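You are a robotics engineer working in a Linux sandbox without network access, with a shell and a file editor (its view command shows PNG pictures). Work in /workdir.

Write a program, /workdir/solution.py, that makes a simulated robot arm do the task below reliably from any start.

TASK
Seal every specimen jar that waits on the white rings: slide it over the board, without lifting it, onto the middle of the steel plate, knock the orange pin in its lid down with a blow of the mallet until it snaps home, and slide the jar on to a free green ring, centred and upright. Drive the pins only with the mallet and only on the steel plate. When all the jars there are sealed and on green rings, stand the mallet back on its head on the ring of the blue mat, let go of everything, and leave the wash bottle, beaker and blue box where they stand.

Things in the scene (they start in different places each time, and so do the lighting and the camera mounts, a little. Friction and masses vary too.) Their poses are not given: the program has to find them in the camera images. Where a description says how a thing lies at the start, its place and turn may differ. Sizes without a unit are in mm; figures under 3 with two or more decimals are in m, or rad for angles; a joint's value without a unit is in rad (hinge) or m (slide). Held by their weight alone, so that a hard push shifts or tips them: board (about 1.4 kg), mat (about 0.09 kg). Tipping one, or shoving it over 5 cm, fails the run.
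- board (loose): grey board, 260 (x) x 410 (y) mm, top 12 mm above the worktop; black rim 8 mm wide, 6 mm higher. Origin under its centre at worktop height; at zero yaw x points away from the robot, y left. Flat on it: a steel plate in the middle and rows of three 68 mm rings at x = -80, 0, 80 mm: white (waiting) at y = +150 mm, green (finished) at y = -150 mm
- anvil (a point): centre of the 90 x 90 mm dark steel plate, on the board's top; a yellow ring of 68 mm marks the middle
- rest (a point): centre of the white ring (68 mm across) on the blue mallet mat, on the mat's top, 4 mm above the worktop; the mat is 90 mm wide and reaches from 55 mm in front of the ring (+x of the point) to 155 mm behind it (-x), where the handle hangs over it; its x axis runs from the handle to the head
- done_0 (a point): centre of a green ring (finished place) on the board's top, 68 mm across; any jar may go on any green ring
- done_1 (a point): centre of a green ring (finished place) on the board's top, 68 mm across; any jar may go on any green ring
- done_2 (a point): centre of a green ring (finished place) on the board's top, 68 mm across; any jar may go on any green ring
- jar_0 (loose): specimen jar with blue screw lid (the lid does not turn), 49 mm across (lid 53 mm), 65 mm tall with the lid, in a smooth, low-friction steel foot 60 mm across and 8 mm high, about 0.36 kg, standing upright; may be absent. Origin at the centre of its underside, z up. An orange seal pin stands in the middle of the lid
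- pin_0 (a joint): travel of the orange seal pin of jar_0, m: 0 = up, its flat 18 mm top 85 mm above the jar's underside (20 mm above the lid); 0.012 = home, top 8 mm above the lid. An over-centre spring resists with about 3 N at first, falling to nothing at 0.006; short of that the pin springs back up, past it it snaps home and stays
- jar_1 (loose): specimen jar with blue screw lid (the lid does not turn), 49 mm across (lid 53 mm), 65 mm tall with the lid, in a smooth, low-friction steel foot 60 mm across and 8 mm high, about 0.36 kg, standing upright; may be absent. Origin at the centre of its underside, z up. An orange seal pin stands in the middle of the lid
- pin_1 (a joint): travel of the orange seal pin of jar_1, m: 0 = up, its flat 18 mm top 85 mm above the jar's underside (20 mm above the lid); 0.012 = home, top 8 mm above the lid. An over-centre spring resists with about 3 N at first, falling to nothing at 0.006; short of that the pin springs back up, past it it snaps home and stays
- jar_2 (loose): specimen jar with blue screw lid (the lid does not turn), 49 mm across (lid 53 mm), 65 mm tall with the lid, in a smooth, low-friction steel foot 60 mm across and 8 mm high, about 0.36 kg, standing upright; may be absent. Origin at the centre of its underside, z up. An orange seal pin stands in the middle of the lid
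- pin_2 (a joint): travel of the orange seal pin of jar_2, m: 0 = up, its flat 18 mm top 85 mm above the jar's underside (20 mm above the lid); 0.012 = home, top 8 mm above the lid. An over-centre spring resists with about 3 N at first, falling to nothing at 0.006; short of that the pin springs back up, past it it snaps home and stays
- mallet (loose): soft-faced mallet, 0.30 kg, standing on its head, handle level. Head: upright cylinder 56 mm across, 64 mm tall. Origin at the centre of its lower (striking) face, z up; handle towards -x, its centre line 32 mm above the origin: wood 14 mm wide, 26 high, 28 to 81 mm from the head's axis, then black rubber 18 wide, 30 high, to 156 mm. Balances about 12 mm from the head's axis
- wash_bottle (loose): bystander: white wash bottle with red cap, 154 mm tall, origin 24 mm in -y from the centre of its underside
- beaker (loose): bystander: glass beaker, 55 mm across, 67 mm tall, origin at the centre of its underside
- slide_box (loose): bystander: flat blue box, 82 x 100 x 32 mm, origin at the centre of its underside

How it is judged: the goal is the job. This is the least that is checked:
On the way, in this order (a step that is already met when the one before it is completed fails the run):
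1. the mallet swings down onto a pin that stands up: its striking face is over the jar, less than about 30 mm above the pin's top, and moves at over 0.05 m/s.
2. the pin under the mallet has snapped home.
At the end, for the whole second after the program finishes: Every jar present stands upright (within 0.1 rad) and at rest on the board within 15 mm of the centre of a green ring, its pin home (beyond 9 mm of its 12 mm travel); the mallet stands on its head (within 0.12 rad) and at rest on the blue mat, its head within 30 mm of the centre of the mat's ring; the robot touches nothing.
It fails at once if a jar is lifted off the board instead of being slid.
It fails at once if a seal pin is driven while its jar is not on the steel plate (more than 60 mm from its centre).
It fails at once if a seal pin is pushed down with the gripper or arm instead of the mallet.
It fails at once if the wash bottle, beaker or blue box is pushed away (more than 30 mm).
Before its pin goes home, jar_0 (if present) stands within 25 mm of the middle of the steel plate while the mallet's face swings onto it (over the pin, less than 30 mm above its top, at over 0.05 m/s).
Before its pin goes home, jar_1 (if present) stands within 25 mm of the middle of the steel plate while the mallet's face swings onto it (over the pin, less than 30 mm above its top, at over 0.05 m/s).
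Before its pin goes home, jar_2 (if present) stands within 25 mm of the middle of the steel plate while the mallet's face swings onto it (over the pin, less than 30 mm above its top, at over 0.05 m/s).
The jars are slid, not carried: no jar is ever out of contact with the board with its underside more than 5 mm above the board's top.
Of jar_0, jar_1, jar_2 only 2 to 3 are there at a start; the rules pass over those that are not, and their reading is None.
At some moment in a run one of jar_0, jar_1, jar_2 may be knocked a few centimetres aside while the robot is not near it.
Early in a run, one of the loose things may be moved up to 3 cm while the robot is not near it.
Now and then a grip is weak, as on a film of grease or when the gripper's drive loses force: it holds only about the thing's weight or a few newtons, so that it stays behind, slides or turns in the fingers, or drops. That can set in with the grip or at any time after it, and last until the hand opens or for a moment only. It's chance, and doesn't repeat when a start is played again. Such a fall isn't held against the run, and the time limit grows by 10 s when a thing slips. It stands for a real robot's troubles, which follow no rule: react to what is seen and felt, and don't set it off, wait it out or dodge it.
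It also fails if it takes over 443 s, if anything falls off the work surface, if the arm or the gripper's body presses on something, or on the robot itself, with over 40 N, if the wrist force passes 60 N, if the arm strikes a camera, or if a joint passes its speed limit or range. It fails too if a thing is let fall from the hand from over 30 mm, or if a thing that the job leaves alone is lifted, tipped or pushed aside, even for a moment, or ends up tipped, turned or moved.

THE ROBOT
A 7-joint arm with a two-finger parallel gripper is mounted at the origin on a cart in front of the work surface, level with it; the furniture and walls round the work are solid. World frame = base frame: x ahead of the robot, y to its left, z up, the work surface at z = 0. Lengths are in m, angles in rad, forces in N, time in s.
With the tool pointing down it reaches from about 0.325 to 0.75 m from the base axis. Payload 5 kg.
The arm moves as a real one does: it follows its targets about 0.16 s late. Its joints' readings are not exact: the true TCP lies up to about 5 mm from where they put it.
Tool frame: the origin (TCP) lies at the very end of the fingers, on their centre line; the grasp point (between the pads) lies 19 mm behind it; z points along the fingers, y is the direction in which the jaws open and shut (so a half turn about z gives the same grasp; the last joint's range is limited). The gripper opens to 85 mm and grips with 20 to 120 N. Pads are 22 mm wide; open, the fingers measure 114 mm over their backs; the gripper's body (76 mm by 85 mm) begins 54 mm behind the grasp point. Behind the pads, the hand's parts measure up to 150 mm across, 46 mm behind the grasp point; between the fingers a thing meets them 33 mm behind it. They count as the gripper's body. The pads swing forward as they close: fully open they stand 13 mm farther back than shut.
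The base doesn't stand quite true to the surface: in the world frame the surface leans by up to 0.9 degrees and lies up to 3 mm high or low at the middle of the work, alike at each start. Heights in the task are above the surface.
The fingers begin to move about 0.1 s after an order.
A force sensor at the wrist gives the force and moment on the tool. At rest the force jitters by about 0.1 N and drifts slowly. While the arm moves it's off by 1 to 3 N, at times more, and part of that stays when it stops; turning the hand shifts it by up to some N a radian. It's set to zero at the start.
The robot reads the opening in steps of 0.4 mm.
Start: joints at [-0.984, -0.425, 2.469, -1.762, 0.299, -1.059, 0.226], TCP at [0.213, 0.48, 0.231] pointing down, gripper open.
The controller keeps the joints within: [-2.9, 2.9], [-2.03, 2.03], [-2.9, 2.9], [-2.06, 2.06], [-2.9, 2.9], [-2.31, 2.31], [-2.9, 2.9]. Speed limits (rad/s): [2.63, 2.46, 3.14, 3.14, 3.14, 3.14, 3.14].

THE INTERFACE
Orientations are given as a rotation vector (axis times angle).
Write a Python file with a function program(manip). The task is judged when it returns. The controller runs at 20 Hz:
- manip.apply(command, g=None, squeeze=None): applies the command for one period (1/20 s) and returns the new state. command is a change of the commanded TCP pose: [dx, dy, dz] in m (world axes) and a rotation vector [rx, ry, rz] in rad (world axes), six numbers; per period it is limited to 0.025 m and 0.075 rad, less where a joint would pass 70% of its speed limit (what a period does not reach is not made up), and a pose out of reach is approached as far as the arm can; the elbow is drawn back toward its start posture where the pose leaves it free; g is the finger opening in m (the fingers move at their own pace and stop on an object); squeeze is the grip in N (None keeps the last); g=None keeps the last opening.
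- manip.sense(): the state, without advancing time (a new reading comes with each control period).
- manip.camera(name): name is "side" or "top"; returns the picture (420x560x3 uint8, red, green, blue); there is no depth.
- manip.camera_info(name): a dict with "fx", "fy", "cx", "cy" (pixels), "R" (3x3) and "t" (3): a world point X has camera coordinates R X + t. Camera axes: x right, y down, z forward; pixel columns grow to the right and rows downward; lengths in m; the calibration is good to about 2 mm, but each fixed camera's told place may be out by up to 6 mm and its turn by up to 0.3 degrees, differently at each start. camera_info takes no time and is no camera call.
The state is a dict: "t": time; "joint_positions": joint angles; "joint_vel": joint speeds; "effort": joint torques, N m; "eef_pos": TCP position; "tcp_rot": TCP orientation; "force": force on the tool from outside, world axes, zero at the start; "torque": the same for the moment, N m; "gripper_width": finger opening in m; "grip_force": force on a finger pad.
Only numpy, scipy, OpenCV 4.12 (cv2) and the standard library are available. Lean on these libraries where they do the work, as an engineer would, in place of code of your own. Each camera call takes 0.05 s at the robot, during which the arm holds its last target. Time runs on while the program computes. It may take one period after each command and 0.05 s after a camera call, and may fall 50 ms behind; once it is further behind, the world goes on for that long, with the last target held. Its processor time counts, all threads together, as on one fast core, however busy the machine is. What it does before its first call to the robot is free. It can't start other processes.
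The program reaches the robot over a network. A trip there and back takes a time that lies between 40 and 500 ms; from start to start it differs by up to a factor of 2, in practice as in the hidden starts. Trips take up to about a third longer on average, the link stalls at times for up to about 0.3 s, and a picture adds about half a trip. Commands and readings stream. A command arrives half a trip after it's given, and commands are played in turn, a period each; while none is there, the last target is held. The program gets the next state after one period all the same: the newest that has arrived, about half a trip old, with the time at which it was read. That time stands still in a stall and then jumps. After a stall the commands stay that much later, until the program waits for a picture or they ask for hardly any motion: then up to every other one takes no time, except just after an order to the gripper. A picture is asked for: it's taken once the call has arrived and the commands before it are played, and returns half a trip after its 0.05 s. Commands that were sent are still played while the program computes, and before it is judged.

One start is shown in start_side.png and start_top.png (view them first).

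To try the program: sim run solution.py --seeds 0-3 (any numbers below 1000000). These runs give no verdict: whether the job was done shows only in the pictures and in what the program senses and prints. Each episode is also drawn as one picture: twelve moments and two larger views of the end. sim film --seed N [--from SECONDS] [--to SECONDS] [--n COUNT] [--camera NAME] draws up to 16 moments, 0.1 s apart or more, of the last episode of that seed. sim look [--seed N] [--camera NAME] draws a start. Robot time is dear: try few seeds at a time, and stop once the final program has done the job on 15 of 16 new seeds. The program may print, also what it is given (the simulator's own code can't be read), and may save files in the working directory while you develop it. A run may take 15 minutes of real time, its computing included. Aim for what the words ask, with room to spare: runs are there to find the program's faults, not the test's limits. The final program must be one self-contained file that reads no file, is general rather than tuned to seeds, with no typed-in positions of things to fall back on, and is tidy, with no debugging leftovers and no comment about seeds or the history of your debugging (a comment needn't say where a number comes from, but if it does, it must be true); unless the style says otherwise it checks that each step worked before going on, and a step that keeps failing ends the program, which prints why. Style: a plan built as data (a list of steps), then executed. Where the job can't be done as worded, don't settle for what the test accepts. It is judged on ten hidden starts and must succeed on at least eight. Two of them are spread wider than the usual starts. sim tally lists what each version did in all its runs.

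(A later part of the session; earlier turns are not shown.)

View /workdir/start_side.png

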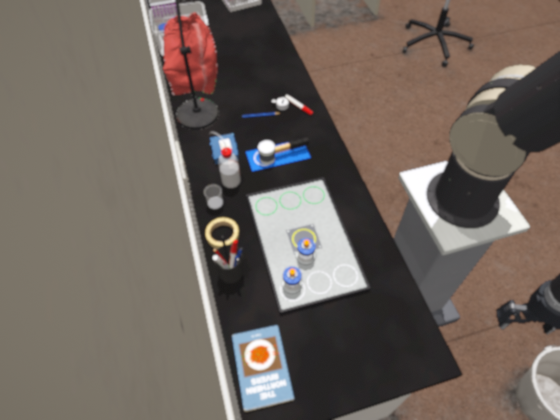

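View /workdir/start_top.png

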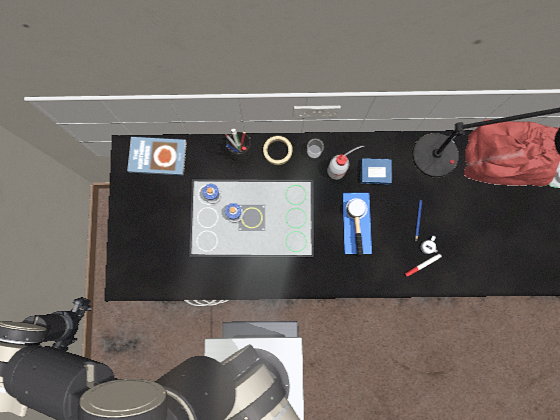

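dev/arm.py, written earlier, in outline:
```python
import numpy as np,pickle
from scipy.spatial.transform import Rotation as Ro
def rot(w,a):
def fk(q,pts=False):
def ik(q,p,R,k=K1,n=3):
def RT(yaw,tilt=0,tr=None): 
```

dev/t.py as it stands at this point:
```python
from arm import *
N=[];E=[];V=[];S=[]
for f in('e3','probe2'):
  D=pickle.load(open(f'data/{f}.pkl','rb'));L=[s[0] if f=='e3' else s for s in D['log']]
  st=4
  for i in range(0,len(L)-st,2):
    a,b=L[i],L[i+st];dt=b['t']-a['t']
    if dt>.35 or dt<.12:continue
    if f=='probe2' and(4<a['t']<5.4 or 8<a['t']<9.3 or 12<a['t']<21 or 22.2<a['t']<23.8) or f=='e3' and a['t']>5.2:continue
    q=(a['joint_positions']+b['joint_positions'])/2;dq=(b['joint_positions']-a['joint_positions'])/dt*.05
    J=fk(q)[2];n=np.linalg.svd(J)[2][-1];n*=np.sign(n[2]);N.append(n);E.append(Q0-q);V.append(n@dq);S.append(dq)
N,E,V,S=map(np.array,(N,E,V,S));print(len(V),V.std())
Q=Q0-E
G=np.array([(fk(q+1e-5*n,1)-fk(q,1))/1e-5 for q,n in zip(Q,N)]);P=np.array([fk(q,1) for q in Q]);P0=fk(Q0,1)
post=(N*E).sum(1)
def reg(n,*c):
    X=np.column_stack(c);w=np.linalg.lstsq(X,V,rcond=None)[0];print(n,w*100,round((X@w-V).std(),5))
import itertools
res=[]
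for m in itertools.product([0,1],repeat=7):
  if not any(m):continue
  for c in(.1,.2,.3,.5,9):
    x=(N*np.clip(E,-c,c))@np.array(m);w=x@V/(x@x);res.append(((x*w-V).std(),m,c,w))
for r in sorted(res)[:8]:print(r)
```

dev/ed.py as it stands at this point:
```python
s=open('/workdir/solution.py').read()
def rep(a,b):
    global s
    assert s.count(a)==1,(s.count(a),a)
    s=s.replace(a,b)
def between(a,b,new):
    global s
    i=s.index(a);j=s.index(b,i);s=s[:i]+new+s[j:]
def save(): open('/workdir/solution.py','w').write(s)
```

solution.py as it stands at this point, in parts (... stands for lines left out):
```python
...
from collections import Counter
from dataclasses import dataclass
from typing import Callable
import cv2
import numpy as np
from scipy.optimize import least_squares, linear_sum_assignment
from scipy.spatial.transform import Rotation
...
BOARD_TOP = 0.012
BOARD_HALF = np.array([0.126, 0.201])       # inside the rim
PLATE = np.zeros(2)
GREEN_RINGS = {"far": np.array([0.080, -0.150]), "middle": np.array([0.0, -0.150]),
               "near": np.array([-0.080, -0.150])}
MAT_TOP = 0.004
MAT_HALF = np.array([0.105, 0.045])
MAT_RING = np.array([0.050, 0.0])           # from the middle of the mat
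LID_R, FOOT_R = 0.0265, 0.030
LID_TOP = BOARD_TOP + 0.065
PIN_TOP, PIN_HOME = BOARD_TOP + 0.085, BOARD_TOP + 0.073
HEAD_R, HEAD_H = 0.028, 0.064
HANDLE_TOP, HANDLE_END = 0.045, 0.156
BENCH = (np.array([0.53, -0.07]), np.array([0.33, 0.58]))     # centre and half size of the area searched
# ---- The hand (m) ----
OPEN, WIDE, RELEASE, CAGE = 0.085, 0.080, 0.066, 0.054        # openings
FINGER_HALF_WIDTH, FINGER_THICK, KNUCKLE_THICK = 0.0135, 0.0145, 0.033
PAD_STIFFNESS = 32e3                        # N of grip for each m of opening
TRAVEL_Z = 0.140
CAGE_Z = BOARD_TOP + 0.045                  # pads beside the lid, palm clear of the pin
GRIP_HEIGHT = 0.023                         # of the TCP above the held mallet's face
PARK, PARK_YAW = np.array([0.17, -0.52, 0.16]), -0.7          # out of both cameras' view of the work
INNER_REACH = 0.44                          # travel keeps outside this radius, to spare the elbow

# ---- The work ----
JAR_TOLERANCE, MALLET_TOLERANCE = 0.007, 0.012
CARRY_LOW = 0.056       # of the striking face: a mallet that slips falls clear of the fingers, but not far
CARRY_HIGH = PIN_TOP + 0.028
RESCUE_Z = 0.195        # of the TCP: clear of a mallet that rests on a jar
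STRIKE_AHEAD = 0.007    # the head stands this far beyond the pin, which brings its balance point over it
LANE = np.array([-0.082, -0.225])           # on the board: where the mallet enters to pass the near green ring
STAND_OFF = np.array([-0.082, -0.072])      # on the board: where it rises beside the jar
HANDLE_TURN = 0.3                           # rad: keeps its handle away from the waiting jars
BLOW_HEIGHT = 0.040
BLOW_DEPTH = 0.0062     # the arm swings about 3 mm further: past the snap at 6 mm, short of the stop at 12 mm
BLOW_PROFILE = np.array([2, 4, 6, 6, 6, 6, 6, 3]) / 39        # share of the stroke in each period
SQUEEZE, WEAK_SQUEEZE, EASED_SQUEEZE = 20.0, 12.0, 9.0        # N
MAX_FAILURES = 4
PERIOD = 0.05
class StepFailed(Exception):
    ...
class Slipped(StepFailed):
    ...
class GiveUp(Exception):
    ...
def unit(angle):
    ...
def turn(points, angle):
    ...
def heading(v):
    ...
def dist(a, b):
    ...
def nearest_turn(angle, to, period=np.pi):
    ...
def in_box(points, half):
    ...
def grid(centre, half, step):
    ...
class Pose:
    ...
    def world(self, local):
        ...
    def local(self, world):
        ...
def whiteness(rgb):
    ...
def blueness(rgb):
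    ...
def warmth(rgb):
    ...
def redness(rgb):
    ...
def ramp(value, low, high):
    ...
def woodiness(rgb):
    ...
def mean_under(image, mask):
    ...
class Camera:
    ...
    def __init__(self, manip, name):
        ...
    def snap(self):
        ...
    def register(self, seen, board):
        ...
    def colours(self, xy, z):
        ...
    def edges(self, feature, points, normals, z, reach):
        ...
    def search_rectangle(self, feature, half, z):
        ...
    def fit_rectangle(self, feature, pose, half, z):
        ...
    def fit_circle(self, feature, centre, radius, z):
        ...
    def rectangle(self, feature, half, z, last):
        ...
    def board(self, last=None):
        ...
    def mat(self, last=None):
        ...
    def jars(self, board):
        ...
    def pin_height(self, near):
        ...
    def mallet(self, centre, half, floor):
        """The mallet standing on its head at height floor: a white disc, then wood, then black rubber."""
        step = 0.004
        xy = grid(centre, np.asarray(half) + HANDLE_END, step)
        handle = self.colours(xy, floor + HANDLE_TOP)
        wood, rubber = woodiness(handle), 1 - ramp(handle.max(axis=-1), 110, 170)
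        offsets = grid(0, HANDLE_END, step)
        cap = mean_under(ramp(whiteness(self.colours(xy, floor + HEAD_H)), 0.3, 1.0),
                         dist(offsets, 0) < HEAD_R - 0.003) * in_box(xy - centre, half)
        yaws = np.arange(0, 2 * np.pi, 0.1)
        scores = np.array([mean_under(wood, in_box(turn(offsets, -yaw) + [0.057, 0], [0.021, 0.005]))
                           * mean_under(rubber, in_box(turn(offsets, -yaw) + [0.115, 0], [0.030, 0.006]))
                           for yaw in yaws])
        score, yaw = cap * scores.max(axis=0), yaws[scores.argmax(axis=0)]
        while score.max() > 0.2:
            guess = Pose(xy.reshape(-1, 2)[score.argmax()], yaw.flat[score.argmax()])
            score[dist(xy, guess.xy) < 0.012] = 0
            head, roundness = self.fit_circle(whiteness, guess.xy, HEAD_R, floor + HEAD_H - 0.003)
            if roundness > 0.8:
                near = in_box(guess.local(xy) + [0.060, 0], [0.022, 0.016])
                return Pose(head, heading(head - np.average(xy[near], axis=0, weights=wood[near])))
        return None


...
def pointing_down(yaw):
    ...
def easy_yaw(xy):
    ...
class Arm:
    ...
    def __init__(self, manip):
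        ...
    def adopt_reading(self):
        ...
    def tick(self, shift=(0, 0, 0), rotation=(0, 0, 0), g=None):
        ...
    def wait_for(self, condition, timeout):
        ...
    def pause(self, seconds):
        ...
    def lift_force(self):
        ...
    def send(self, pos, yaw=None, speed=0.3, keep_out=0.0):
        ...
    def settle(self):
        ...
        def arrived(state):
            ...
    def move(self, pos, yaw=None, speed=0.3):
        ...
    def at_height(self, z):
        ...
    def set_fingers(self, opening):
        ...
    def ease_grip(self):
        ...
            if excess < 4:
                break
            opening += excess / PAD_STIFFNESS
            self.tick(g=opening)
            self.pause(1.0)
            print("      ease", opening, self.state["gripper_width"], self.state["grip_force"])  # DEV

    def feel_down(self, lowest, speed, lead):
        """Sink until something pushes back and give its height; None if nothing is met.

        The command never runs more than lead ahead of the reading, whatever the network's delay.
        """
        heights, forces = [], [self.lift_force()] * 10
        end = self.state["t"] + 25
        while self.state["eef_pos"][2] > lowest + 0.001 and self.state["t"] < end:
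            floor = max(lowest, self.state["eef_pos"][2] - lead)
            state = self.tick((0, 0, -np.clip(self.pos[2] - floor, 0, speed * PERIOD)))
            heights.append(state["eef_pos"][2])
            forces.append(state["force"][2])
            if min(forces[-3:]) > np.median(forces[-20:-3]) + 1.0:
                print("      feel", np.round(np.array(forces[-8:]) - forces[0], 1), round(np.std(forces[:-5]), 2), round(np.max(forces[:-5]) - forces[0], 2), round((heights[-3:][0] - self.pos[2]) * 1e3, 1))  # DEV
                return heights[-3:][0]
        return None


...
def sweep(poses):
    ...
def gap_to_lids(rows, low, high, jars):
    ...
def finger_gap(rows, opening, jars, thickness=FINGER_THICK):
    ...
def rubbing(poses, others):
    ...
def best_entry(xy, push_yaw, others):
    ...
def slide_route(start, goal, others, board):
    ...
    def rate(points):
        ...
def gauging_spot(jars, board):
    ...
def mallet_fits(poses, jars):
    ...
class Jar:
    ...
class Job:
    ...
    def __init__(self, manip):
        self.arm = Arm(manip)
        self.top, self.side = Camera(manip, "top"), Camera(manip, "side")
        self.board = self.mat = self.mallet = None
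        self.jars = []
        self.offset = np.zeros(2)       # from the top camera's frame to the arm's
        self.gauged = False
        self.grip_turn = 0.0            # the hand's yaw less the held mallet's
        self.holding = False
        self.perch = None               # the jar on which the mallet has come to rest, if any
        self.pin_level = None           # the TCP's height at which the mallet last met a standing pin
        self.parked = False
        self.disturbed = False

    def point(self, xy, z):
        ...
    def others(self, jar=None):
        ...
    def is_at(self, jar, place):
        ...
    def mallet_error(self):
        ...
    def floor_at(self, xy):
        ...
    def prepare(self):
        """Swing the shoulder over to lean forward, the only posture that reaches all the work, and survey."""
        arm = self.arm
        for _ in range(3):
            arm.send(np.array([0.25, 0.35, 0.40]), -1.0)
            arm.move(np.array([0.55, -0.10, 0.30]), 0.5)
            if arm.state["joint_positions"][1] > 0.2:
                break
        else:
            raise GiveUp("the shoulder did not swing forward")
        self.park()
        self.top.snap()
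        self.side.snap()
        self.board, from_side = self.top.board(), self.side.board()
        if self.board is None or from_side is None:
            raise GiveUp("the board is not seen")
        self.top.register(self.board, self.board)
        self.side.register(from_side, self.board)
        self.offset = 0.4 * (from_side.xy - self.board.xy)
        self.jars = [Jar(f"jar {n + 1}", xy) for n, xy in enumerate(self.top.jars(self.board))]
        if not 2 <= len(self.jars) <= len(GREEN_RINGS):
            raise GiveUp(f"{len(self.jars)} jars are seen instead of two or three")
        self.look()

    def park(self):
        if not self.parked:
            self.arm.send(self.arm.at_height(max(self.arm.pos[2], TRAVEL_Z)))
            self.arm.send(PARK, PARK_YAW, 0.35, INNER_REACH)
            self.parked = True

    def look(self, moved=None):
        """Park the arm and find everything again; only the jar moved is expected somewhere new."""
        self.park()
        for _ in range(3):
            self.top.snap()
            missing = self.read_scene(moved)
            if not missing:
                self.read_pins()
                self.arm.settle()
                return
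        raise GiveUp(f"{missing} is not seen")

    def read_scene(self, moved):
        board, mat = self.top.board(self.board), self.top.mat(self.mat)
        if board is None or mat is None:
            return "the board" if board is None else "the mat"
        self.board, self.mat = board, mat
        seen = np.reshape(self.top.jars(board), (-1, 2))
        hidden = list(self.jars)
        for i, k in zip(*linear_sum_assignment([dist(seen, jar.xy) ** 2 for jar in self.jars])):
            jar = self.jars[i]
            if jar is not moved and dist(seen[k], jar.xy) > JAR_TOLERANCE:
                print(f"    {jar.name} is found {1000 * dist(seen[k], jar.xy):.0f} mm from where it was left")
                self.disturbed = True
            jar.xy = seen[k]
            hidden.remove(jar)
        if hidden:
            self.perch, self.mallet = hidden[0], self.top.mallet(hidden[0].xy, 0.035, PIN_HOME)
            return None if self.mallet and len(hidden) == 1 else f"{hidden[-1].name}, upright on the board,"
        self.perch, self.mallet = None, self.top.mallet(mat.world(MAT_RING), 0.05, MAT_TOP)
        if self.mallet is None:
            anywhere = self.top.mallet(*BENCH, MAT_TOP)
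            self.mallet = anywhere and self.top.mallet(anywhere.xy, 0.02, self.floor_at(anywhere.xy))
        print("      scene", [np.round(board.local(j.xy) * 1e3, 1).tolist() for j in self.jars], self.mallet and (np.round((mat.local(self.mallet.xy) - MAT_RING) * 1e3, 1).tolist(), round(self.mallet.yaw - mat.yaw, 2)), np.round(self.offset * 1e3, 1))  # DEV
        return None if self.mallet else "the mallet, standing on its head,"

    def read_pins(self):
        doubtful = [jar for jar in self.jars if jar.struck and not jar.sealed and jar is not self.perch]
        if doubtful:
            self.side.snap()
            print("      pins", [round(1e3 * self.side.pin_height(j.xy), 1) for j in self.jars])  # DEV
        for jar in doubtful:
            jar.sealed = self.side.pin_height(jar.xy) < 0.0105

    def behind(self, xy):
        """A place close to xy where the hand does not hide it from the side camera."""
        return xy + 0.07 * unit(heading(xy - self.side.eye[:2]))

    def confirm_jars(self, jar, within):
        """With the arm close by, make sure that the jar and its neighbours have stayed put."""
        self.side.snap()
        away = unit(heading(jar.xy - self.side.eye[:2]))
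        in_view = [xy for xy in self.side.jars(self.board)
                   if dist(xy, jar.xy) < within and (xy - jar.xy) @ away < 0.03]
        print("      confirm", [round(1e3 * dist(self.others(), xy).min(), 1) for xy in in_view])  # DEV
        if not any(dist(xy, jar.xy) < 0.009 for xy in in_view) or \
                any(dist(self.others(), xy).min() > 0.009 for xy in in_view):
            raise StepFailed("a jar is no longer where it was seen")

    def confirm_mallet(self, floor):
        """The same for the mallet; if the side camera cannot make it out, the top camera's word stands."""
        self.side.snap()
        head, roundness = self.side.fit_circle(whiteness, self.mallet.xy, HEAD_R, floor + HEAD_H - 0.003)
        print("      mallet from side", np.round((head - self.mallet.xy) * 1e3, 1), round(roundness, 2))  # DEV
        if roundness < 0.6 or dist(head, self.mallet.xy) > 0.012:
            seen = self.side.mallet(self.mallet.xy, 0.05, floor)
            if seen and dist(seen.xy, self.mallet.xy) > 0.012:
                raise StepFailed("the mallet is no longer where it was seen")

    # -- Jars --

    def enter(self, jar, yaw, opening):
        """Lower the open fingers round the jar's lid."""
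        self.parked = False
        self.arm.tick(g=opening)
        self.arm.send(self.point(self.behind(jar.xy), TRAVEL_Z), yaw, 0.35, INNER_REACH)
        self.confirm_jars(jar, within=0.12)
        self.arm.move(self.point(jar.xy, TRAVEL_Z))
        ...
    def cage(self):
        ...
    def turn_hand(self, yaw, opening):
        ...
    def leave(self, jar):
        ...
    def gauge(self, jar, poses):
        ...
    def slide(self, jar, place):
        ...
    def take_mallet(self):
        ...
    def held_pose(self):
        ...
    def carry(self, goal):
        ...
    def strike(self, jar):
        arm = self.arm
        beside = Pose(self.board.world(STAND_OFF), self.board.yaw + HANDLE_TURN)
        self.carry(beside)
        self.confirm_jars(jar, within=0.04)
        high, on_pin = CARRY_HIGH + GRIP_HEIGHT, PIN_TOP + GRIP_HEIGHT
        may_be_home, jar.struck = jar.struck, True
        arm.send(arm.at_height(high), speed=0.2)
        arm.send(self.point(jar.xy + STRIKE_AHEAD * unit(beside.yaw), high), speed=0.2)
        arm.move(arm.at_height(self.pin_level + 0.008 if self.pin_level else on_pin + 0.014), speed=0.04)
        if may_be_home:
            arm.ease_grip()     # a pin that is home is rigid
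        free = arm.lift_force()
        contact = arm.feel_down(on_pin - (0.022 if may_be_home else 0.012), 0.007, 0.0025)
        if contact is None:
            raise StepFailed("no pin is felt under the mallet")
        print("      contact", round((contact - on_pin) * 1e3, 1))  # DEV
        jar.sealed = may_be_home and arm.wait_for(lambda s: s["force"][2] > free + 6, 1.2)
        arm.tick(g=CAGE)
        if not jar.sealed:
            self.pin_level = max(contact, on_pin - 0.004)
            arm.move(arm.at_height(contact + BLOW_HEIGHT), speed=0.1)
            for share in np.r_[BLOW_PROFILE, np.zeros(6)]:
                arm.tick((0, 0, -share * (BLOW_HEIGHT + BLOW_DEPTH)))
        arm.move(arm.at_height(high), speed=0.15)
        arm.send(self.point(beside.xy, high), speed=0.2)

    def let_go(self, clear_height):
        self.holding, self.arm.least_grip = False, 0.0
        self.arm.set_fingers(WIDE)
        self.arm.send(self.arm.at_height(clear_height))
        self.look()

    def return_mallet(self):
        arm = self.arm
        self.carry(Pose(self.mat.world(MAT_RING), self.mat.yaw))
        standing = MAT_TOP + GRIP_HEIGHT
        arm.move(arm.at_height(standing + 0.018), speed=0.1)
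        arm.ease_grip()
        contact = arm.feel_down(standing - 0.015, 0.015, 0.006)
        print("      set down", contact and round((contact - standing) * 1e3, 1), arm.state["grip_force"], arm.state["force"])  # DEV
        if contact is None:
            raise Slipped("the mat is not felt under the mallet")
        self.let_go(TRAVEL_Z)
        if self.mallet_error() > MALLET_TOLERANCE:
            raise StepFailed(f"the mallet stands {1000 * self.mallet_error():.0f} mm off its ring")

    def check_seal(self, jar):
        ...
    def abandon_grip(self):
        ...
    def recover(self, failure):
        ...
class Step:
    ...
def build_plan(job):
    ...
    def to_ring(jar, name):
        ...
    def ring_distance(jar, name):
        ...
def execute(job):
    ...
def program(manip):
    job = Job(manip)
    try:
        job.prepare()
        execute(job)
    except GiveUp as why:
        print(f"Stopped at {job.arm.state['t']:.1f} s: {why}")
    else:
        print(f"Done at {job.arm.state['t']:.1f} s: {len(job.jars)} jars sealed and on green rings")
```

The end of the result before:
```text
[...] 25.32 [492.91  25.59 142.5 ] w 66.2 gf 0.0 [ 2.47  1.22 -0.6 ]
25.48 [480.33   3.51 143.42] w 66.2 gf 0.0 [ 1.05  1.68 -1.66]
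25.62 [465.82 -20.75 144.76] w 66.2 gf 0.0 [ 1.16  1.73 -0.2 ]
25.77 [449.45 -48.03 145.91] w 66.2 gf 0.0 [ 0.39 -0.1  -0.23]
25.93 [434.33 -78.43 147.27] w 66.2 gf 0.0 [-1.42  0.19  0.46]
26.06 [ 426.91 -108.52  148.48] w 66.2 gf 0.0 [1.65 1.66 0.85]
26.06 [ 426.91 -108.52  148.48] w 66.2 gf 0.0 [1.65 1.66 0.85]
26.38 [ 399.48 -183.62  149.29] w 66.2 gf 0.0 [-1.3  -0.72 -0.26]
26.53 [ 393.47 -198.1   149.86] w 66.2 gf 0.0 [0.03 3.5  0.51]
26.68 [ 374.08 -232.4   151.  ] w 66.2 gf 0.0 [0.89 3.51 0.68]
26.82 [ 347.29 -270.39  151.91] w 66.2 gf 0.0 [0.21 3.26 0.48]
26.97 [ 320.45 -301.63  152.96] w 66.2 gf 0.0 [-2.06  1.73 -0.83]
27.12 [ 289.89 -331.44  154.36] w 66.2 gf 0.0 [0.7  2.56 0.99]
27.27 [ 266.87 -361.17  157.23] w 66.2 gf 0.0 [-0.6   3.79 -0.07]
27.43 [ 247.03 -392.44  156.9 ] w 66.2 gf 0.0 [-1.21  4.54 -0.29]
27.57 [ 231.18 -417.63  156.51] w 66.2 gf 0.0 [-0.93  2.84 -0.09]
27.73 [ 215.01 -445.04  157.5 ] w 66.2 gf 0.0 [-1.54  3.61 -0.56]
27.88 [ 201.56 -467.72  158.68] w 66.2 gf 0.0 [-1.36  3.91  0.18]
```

```bash
cd /workdir/dev; cat > t.py <<'E'
from arm import *
qs=go(np.array([-1.209,1.02,1.112,-1.456,-0.935,-1.25,0.008]),[.5,0,.14],RT(0),w=40)
for tilt in(0,.1,.2):
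 for z in(.14,.057):
  q=go(qs,[.45,0,z],RT(0,tilt));print('z',z,tilt)
  for x in(.38,.36,.35,.34,.33,.32,.31,.30):
    q=go(q,[x,0,z],RT(0,tilt),w=3);print('  ',x,q,fk(q,1)[1],np.round(fk(q)[0]-[x,0,z],4))
E
python3 t.py
```

```text
z 0.14 0
   0.38 [ 0.094  0.324  0.061 -2.06  -0.028 -0.758  0.172] [0.123 0.122 0.762] [ 0. -0.  0.]
   0.36 [ 0.236  0.339 -0.104 -2.06   0.051 -0.745  0.101] [0.11 0.14 0.76] [ 0. -0.  0.]
   0.35 [ 0.308  0.35  -0.186 -2.06   0.094 -0.739  0.063] [0.104 0.149 0.758] [ 0. -0.  0.]
   0.34 [ 0.38   0.364 -0.268 -2.06   0.141 -0.735  0.024] [0.098 0.158 0.756] [ 0. -0.  0.]
   0.33 [ 0.453  0.38  -0.351 -2.06   0.192 -0.732 -0.019] [0.092 0.167 0.754] [ 0. -0.  0.]
   0.32 [ 0.524  0.4   -0.435 -2.06   0.248 -0.731 -0.067] [0.087 0.177 0.751] [ 0. -0.  0.]
   0.31 [ 0.595  0.424 -0.519 -2.06   0.311 -0.732 -0.119] [0.082 0.188 0.747] [0. 0. 0.]
   0.3 [ 0.664  0.454 -0.604 -2.06   0.38  -0.736 -0.179] [0.077 0.2   0.741] [0. 0. 0.]
z 0.057 0
   0.38 [ 0.224  0.562 -0.106 -2.06   0.113 -0.525  0.036] [0.194 0.157 0.719] [0. 0. 0.]
   0.36 [ 0.326  0.589 -0.234 -2.06   0.263 -0.52  -0.099] [0.186 0.179 0.713] [0. 0. 0.]
   0.35 [ 0.375  0.606 -0.298 -2.06   0.343 -0.522 -0.172] [0.183 0.19  0.709] [0. 0. 0.]
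   0.34 [ 0.423  0.626 -0.363 -2.06   0.426 -0.527 -0.249] [0.18  0.202 0.704] [0. 0. 0.]
   0.33 [ 0.47   0.649 -0.429 -2.06   0.513 -0.537 -0.33 ] [0.177 0.213 0.698] [0. 0. 0.]
   0.32 [ 0.516  0.676 -0.496 -2.06   0.605 -0.551 -0.417] [0.175 0.226 0.691] [0. 0. 0.]
   0.31 [ 0.561  0.708 -0.568 -2.06   0.703 -0.572 -0.509] [0.173 0.239 0.683] [0. 0. 0.]
   0.3 [ 0.605  0.748 -0.644 -2.06   0.807 -0.601 -0.609] [0.173 0.253 0.672] [0. 0. 0.]
z 0.14 0.1
   0.38 [-0.177  0.317  0.388 -2.06  -0.127 -0.889  0.284] [0.149 0.085 0.763] [ 0. -0.  0.]
   0.36 [-0.035  0.319  0.214 -2.06  -0.065 -0.87   0.216] [0.136 0.105 0.763] [ 0. -0.  0.]
   0.35 [ 0.037  0.322  0.129 -2.06  -0.033 -0.861  0.183] [0.129 0.115 0.762] [ 0. -0.  0.]
   0.34 [ 0.109  0.328  0.044 -2.06   0.001 -0.853  0.15 ] [0.123 0.124 0.761] [ 0. -0.  0.]
   0.33 [ 0.182  0.336 -0.041 -2.06   0.037 -0.846  0.117] [0.116 0.133 0.76 ] [ 0. -0.  0.]
   0.32 [ 0.255  0.346 -0.125 -2.06   0.075 -0.839  0.082] [0.11  0.142 0.759] [ 0. -0.  0.]
   0.31 [ 0.329  0.358 -0.21  -2.06   0.116 -0.833  0.045] [0.104 0.152 0.757] [ 0. -0.  0.]
   0.3 [ 0.403  0.374 -0.296 -2.06   0.162 -0.829  0.006] [0.098 0.162 0.755] [ 0. -0.  0.]
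z 0.057 0.1
   0.38 [ 0.007  0.532  0.162 -2.06  -0.109 -0.657  0.241] [0.213 0.111 0.726] [ 0. -0.  0.]
   0.36 [ 0.125  0.547  0.016 -2.06   0.009 -0.634  0.132] [0.204 0.136 0.722] [ 0. -0.  0.]
   0.35 [ 0.182  0.557 -0.054 -2.06   0.072 -0.625  0.074] [0.199 0.148 0.72 ] [0. 0. 0.]
   0.34 [ 0.238  0.57  -0.124 -2.06   0.138 -0.619  0.014] [0.195 0.161 0.717] [0. 0. 0.]
   0.33 [ 0.293  0.585 -0.193 -2.06   0.207 -0.615 -0.049] [0.191 0.173 0.714] [0. 0. 0.]
   0.32 [ 0.347  0.603 -0.261 -2.06   0.279 -0.613 -0.116] [0.187 0.185 0.71 ] [0. 0. 0.]
   0.31 [ 0.399  0.624 -0.33  -2.06   0.356 -0.615 -0.186] [0.184 0.197 0.704] [0. 0. 0.]
   0.3 [ 0.45   0.648 -0.399 -2.06   0.437 -0.62  -0.262] [0.181 0.21  0.698] [0. 0. 0.]
z 0.14 0.2
   0.38 [-0.443  0.346  0.734 -2.06  -0.204 -1.025  0.406] [0.177 0.038 0.759] [ 0. -0.  0.]
   0.36 [-0.297  0.332  0.541 -2.06  -0.145 -0.996  0.328] [0.164 0.065 0.761] [ 0. -0.  0.]
   0.35 [-0.225  0.328  0.449 -2.06  -0.117 -0.984  0.292] [0.157 0.077 0.761] [ 0. -0.  0.]
   0.34 [-0.152  0.327  0.359 -2.06  -0.089 -0.973  0.257] [0.151 0.088 0.761] [ 0. -0.  0.]
   0.33 [-0.08   0.328  0.27  -2.06  -0.06  -0.963  0.224] [0.144 0.099 0.761] [ 0. -0.  0.]
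   0.32 [-0.008  0.331  0.182 -2.06  -0.031 -0.953  0.191] [0.138 0.109 0.761] [ 0. -0.  0.]
   0.31 [ 0.065  0.336  0.095 -2.06  -0.    -0.944  0.158] [0.132 0.119 0.76 ] [ 0. -0.  0.]
   0.3 [ 0.139  0.344  0.009 -2.06   0.033 -0.936  0.125] [0.125 0.129 0.759] [ 0. -0.  0.]
z 0.057 0.2
   0.38 [-0.233  0.537  0.468 -2.06  -0.268 -0.812  0.406] [0.235 0.057 0.724] [ 0. -0.  0.]
   0.36 [-0.105  0.535  0.303 -2.06  -0.17  -0.773  0.307] [0.225 0.087 0.725] [ 0. -0.  0.]
   0.35 [-0.042  0.538  0.224 -2.06  -0.12  -0.756  0.258] [0.22  0.101 0.724] [ 0. -0.  0.]
   0.34 [ 0.02   0.544  0.147 -2.06  -0.067 -0.742  0.207] [0.216 0.114 0.723] [ 0. -0.  0.]
   0.33 [ 0.081  0.552  0.071 -2.06  -0.013 -0.729  0.155] [0.211 0.128 0.721] [ 0. -0.  0.]
   0.32 [ 0.141  0.562 -0.004 -2.06   0.045 -0.718  0.101] [0.207 0.14  0.719] [ 0. -0.  0.]
   0.31 [ 0.2    0.575 -0.077 -2.06   0.105 -0.709  0.045] [0.203 0.153 0.716] [0. 0. 0.]
   0.3 [ 0.259  0.591 -0.15  -2.06   0.168 -0.703 -0.014] [0.199 0.166 0.712] [0. 0. 0.]
```

```bash
cd /workdir/dev; python3 - <<'E'
from ed import *
rep("CARRY_HIGH = PIN_TOP + 0.028","CARRY_HIGH = PIN_TOP + 0.033")
rep("        self.pin_level = None           # the TCP's height at which the mallet last met a standing pin\n","")
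rep('''        arm.send(self.point(jar.xy + STRIKE_AHEAD * unit(beside.yaw), high), speed=0.2)
        arm.move(arm.at_height(self.pin_level + 0.008 if self.pin_level else on_pin + 0.014), speed=0.04)
''','''        arm.move(self.point(jar.xy + STRIKE_AHEAD * unit(beside.yaw), high), speed=0.2)
''')
rep("            self.pin_level = max(contact, on_pin - 0.004)\n","")
rep("def feel_down(self, lowest, speed, lead):","def feel_down(self, lowest, speed, lead, push):")
rep("Sink until something pushes back and give its height","Sink until something pushes back with that force and give its height")
rep("np.median(forces[-20:-3]) + 1.0","np.median(forces[-20:-3]) + push")
rep("else 0.012), 0.007, 0.0025)","else 0.012), speed=0.008, lead=0.0027, push=1.1)")
rep("feel_down(standing - 0.015, 0.015, 0.006)","feel_down(standing - 0.012, speed=0.015, lead=0.006, push=2.0)")
rep("PARK, PARK_YAW = np.array([0.17, -0.52, 0.16]), -0.7          # out of both cameras' view of the work",
"PARK, PARK_YAW = np.array([0.17, -0.52, 0.16]), -0.7          # out of both cameras' view of the work\nPARK_ASIDE = np.array([0.0, -0.50, 0.16])   # a second place, should the arm or its shadow be in the way")
between("        self.park()\n        self.top.snap()\n        self.side.snap()","    def read_pins",'''        self.park()
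        self.survey()
        self.look()
        if len(self.jars) < 2:
            raise GiveUp("fewer than two jars are seen")

    def survey(self):
        """Bring the cameras into agreement on the board, seen by both while it lies still."""
        for _ in range(3):
            boards = []
            for camera in (self.top, self.side, self.top):
                camera.snap()
                boards.append(camera.board(boards[-1] if boards else None))
            before, from_side, self.board = boards
            if all(boards) and dist(before.xy, self.board.xy) < 0.002:
                self.top.register(self.board, self.board)
                self.side.register(from_side, self.board)
                self.offset = 0.4 * (from_side.xy - self.board.xy)
                return
        raise GiveUp("the board is not seen by both cameras")

    def park(self):
        if not self.parked:
            self.arm.send(self.arm.at_height(max(self.arm.pos[2], TRAVEL_Z)))
            self.arm.send(PARK, PARK_YAW, 0.35, INNER_REACH)
            self.parked = True

    def look(self, moved=None):
        """Park the arm and find everything again; only the jar moved is expected somewhere new."""
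        self.park()
        for attempt in range(4):
            if attempt == 2:
                self.arm.move(PARK_ASIDE)
            self.top.snap()
            missing = self.read_scene(moved)
            if not missing:
                self.read_pins()
                self.arm.settle()
                return
        raise GiveUp(f"{missing} is not seen")

    def read_scene(self, moved):
        """Update everything from the top picture; names what could not be found, if anything."""
        board, mat = self.top.board(self.board), self.top.mat(self.mat)
        if board is None or mat is None:
            return "the board" if board is None else "the mat"
        self.board, self.mat = board, mat
        hidden = self.match_jars(self.top.jars(board), moved)
        self.perch = hidden[0] if hidden else None
        if hidden:
            self.mallet = self.top.mallet(self.perch.xy, 0.035, PIN_HOME)
            return None if self.mallet and len(hidden) == 1 else f"{hidden[-1].name}, upright on the board,"
        self.mallet = self.top.mallet(mat.world(MAT_RING), 0.06, MAT_TOP)
        if self.mallet is None and self.let_go_at is not None:
            fallen = self.top.mallet(self.let_go_at, 0.2, MAT_TOP)
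            self.mallet = fallen and self.top.mallet(fallen.xy, 0.02, self.floor_at(fallen.xy))
        print("      scene", [np.round(board.local(j.xy) * 1e3, 1).tolist() for j in self.jars], self.mallet and (np.round((mat.local(self.mallet.xy) - MAT_RING) * 1e3, 1).tolist(), round(self.mallet.yaw - mat.yaw, 2)), np.round(self.offset * 1e3, 1))  # DEV
        return None if self.mallet else "the mallet, standing on its head,"

    def match_jars(self, seen, moved):
        """Give each known jar its new place and take in any new ones; returns the jars not seen."""
        distances = np.reshape([[dist(xy, jar.xy) for xy in seen] for jar in self.jars], (len(self.jars), len(seen)))
        match = dict(zip(*linear_sum_assignment(distances ** 2)))
        hidden = [jar for i, jar in enumerate(self.jars) if i not in match]
        for i, k in match.items():
            jar = self.jars[i]
            jar.xy = seen[k]
            if jar is not moved and distances[i, k] > JAR_TOLERANCE:
                print(f"    {jar.name} is found {1000 * distances[i, k]:.0f} mm from where it was left")
                self.disturbed = True
        for k, xy in enumerate(seen):
            if k not in match.values() and len(self.jars) < len(GREEN_RINGS):
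                self.jars.append(Jar(f"jar {len(self.jars) + 1}", xy))
                self.disturbed = True
        return hidden

''')
rep("        self.holding = False\n        self.perch","        self.holding = False\n        self.let_go_at = None\n        self.perch")
rep("        self.holding, self.arm.least_grip = False, 0.0\n","        self.holding, self.arm.least_grip = False, 0.0\n        self.let_go_at = self.held_pose().xy\n")
rep("if roundness > 0.8:","if roundness > 0.7:")
rep('''        print(f"Done at {job.arm.state['t']:.1f} s: {len(job.jars)} jars sealed and on green rings")''',
'''        rings = job.board.world(list(GREEN_RINGS.values()))
        worst = max(dist(rings, jar.xy).min() for jar in job.jars)
        print(f"Done at {job.arm.state['t']:.1f} s: {len(job.jars)} jars sealed, within {1000 * worst:.0f} mm of "
              f"their green rings; the mallet within {1000 * job.mallet_error():.0f} mm of its ring")''')
save()
E
cat > inject.py <<'E'

# development only: let the mallet go from a small height to exercise the recovery code
CARRY_LOW=0.034
_strike=Job.strike;_tick=Arm.tick;_fd=Arm.feel_down;_cj=Job.confirm_jars;_n=[0];_rs=Job.read_scene;_m=[0]
def fd(self,lowest,**k):
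    if lowest>.08 and _n[0]==0:
        _n[0]=1;self.move(self.at_height(PIN_TOP+GRIP_HEIGHT+.014),speed=.04);print('   INJECT on pin');self.tick(g=.058)
    return _fd(self,lowest,**k)
def cj(self,jar,within):
    if within<.1 and _n[0]==1:
        _n[0]=2;self.arm.settle();print('   INJECT on board');self.arm.tick(g=.058)
    _cj(self,jar,within)
def rs(self,moved):
    _m[0]+=1
    return 'test' if _m[0] in(2,3) else _rs(self,moved)
Arm.feel_down=fd;Job.confirm_jars=cj;Job.read_scene=rs
E
cd ..; cat solution.py dev/inject.py dev/wrap.py > dev/devinj.py; sim run dev/devinj.py --seeds 10-11 | sed 's/np.float64//g' | grep -v -e confirm -e route -e ease -e feel
```

```text
seed 10: ran (210.84 s, 3.12 s of it while the program computed)
  peaks (forces smoothed over 0.04 s; joint_speed as a share of its limit): {'wrist_N': 27.74, 'joint_speed': 0.55}
  printed:
    id 16472785
          scene [[-41.2, 99.2], [55.2, 45.3]] ([11.0, -0.7], (-0.11)) [0.7 2.7]
     11.8 s: gauge the cameras on jar 2
        failed: a jar is no longer where it was seen
        jar 1 is found 36 mm from where it was left
          scene [[-6.0, 89.6], [55.2, 45.4]] ([10.9, -0.6], (-0.11)) [0.7 2.7]
     21.3 s: gauge the cameras on jar 1
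          scene [[-6.6, 93.6], [55.2, 45.3]] ([10.9, -0.7], (-0.11)) [0.7 2.7]
     37.6 s: slide jar 2 to the plate
          scene [[-6.6, 93.5], [1.4, 1.1]] ([11.0, -0.7], (-0.11)) [ 1.6 -1. ]
     50.7 s: take the mallet
          mallet from side [1.9 2.7] 1.0
          weight 3.19 21.813643276691437 0.055566000000000004
     57.9 s: strike the pin of jar 2
          carry 1
       INJECT on pin
        failed: the grip on the mallet fell to 0 N
     70.9 s: take the mallet
          mallet from side [2.8 4.4] 0.65
          weight 2.93 21.837891340255737 0.055566000000000004
     78.4 s: stand the mallet on its ring
          carry None
          set down 2.3 10.674474835395813 [-9.52207572e-01 -3.06244436e-03  2.03897981e+01]
          scene [[-6.5, 93.5], [1.4, 1.1]] ([-2.0, 1.7], (-0.05)) [ 1.3 -1.4]
          pins [(14.5), (6.4)]
     92.1 s: slide jar 2 to the far green ring
          scene [[-6.6, 93.5], [79.2, -148.5]] ([-2.0, 1.7], (-0.05)) [ 1.3 -1.4]
    108.0 s: slide jar 1 to the plate
          scene [[0.2, 0.4], [79.2, -148.5]] ([-2.0, 1.7], (-0.05)) [ 1.6 -2. ]
    121.5 s: take the mallet
          mallet from side [2.7 2.2] 1.0
          weight 2.84 21.819925904273987 0.055566000000000004
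    128.6 s: strike the pin of jar 1
          carry 1
       INJECT on board
        failed: the grip on the mallet fell to 0 N
          scene [[0.4, 0.4], [79.3, -148.5]] ([-51.7, 279.0], (0.56)) [ 1.6 -1.9]
          pins [(15.2), (-0.9)]
    138.5 s: take the mallet
          mallet from side [1.3 4.9] 0.71
          weight 3.23 21.878169178962708 0.055566000000000004
    145.9 s: stand the mallet on its ring
          carry 1
          set down -1.4 10.477232784032822 [ 0.48896762 -0.66147988 15.53155368]
          scene [[0.2, 0.4], [79.2, -148.5]] ([-0.9, 1.4], (-0.03)) [ 1.6 -1.9]
          pins [(15.2), (-1.1)]
    157.8 s: slide jar 1 to the plate
    157.8 s: take the mallet
          mallet from side [2.1 2.6] 1.0
          weight 2.79 21.820965707302094 0.055566000000000004
    165.0 s: strike the pin of jar 1
          carry 1
          contact 4.3
    183.2 s: stand the mallet on its ring
          carry 1
          set down 0.1 9.802113398909569 [-1.94281178  5.42334816 18.90689466]
          scene [[0.2, 0.4], [79.2, -148.5]] ([0.2, 1.3], (0.01)) [ 1.6 -1.9]
          pins [(6.9), (-1.2)]
    195.0 s: check the pin of jar 1
    195.0 s: slide jar 1 to the middle green ring
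          scene [[-0.2, -148.8], [79.2, -148.5]] ([0.2, 1.4], (0.01)) [ 1.6 -1.9]
    Done at 209.3 s: 2 jars sealed, within 2 mm of their green rings; the mallet within 1 mm of its ring
seed 11: ran (282.23 s, 3.58 s of it while the program computed)
  peaks (forces smoothed over 0.04 s; joint_speed as a share of its limit): {'wrist_N': 21.13, 'joint_speed': 0.64}
  printed:
    id 16075558
          scene [[-49.5, 74.1], [26.3, 135.0], [49.7, 39.7]] ([-4.5, 1.7], (0.05)) [7.4 0.5]
     12.2 s: gauge the cameras on jar 1
        jar 2 is found 48 mm from where it was left
          scene [[-53.0, 69.7], [72.7, 147.9], [49.7, 39.8]] ([-4.6, 1.6], (0.05)) [7.4 0.5]
     31.7 s: slide jar 3 to the plate
          scene [[-53.0, 69.7], [72.7, 148.0], [1.9, 0.8]] ([-4.5, 1.6], (0.05)) [11.1  4.8]
     45.9 s: take the mallet
          mallet from side [ 2.2 -2.6] 1.0
          weight 2.82 21.83481752872467 0.055566000000000004
     53.6 s: strike the pin of jar 3
          carry 1
       INJECT on pin
        failed: the grip on the mallet fell to 0 N
     67.7 s: take the mallet
          mallet from side [-1.  -0.6] 0.98
          weight 3.03 21.83852881193161 0.055566000000000004
     75.7 s: stand the mallet on its ring
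          carry None
          set down 2.1 8.743808269500732 [-1.8419286  -1.89885017 17.22474378]
          scene [[-52.9, 69.7], [72.8, 147.9], [2.0, 0.8]] ([-0.5, 2.6], (-0.04)) [10.4  4.3]
          pins [(15.7), (15.2), (7.4)]
     90.2 s: slide jar 3 to the far green ring
          scene [[-53.0, 69.6], [72.8, 147.9], [80.2, -148.2]] ([-0.6, 2.6], (-0.04)) [10.4  4.3]
    107.5 s: slide jar 1 to the plate
          scene [[0.7, 0.8], [72.7, 147.8], [80.2, -148.2]] ([-0.6, 2.6], (-0.04)) [10.7  3.6]
    121.4 s: take the mallet
          mallet from side [ 2.3 -2.5] 1.0
          weight 3.21 21.830444633960724 0.055566000000000004
    128.9 s: strike the pin of jar 1
          carry 1
       INJECT on board
        failed: the grip on the mallet fell to 1 N
          scene [[0.6, 0.8], [72.8, 147.8], [80.1, -148.3]] ([53.3, 314.3], (0.18)) [10.8  3.5]
          pins [(15.7), (15.1), (4.9)]
    139.3 s: take the mallet
          mallet from side [-0.8  0.3] 1.0
          weight 2.83 21.88976615667343 0.055566000000000004
    147.3 s: stand the mallet on its ring
          carry 1
          set down -1.8 8.430115431547165 [-0.65624739  3.66131259 11.02683146]
          scene [[0.7, 0.8], [72.8, 147.8], [80.1, -148.3]] ([-0.2, 2.0], (-0.03)) [10.8  3.5]
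          pins [(15.7), (15.1), (4.8)]
    160.1 s: slide jar 1 to the plate
    160.1 s: take the mallet
          mallet from side [ 2.1 -2.2] 1.0
          weight 2.81 21.830443739891052 0.055566000000000004
    168.3 s: strike the pin of jar 1
          carry 1
          contact 4.1
    186.7 s: stand the mallet on its ring
          carry 1
          set down -0.5 7.607744336128235 [-2.55408898  4.13918371 15.07124252]
          scene [[0.6, 0.9], [72.7, 147.9], [80.2, -148.3]] ([0.1, 2.2], (0.01)) [10.8  3.5]
          pins [(7.1), (15.1), (4.9)]
    199.3 s: check the pin of jar 1
    199.3 s: slide jar 1 to the middle green ring
          scene [[0.7, -149.3], [72.7, 147.8], [80.2, -148.3]] ([0.1, 2.3], (0.01)) [10.8  3.5]
    213.7 s: slide jar 2 to the plate
          scene [[0.7, -149.3], [0.6, 0.6], [80.2, -148.2]] ([0.1, 2.2], (0.01)) [10.8  3.2]
    230.0 s: take the mallet
          mallet from side [ 2.2 -2.4] 1.0
          weight 3.58 21.838745176792145 0.055566000000000004
    237.4 s: strike the pin of jar 2
          carry 1
          contact 4.1
    253.6 s: stand the mallet on its ring
          carry 1
          set down -0.1 8.664838671684265 [-3.40510715  4.16881055 17.74173154]
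          scene [[0.7, -149.3], [0.6, 0.5], [80.1, -148.3]] ([0.0, 2.0], (0.01)) [10.8  3.1]
          pins [(7.6), (7.4), (5.2)]
    266.0 s: check the pin of jar 2
    266.0 s: slide jar 2 to the near green ring
          scene [[0.7, -149.4], [-79.4, -149.9], [80.2, -148.2]] ([-0.0, 2.0], (0.01)) [10.8  3.1]
    Done at 280.6 s: 3 jars sealed, within 2 mm of their green rings; the mallet within 2 mm of its ring
seed 10 drawn, picture: /workdir/pics/film_32_10.png
seed 11 drawn, picture: /workdir/pics/film_32_11.png
2 run
```

```bash
cd /workdir/dev; cat > stress.py <<'E'
import sys;sys.path.insert(0,'/workdir')
from solution import *
import time
from multiprocessing import Pool
def f(seed):
    g=np.random.default_rng(seed);b=Pose(g.uniform([.46,-.12],[.58,.14]),g.uniform(-.55,.55))
    while 1:
        J=g.uniform([-85,28],[85,156],(3,2))/1e3
        if min(dist(J[i],J[k]) for i in range(3) for k in range(i))>.072:break
    while 1:
        K=J.copy();K[g.integers(3)]+=unit(g.uniform(0,6.3))*g.uniform(.03,.065);K=np.clip(K,-BOARD_HALF+.03,BOARD_HALF-.03)
        if min(dist(K[i],K[k]) for i in range(3) for k in range(i))>.06:break
    J=sorted(b.world(K),key=lambda x:dist(x,b.xy));out=[]
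    room,_,P=gauging_spot([Jar('',x) for x in J],b);gy=max(abs(p.yaw-easy_yaw(p.xy)) for p in P)
    for i,r in enumerate(GREEN_RINGS.values()):
        for goal in(b.xy,b.world(r)):
            o=[x for k,x in enumerate(J) if k!=i];t=time.time()
            try:op,P=slide_route(J[i],goal,o,b)
            except GiveUp:out.append((1,0,0,0,0,0));J[i]=goal;continue
            rows=sweep(P)
            out.append((0,min(finger_gap(rows,RELEASE,o).min(),*[dist(rows[:,:2],x).min()-.06 for x in o]),min(op/2-LID_R,finger_gap(rows[:1],op,o)[0]),max(abs(p.yaw-easy_yaw(p.xy)) for p in P),len(P),time.time()-t));J[i]=goal
    return np.array(out),room,gy
R=Pool(4).map(f,range(300));A=np.array([r[0] for r in R])
print('giveups',A[...,0].max(1).sum(),'no gauge',sum(r[1]<=0 for r in R),'gauge yaw',max(r[2] for r in R))
print('gap pct',np.percentile(A[...,1].min(1)*1e3,[0,1,3,5,10,50]));print('entry',np.percentile(np.where(A[...,0]>0,1,A[...,2]).min(1)*1e3,[0,1,3,5,10,50]));print('yaw',np.percentile(A[...,3].max(1),[50,90,99,100]));print('legs',(A[...,4]>3).any(1).mean(),'time',A[...,5].max())
E
OMP_NUM_THREADS=1 python3 stress.py
```

```text
giveups 0.0 no gauge 4 gauge yaw 2.2707963267948967
gap pct [-7.53787593  0.10979784  1.94389384  2.3133534   3.95711028 10.59860668]
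entry [ 9.82086084 12.01962941 13.5187779  14.23455435 15.43779073 16.        ]
yaw [1.44527045 1.62014749 1.99526496 2.40044047]
legs 0.1 time 0.09574246406555176
```

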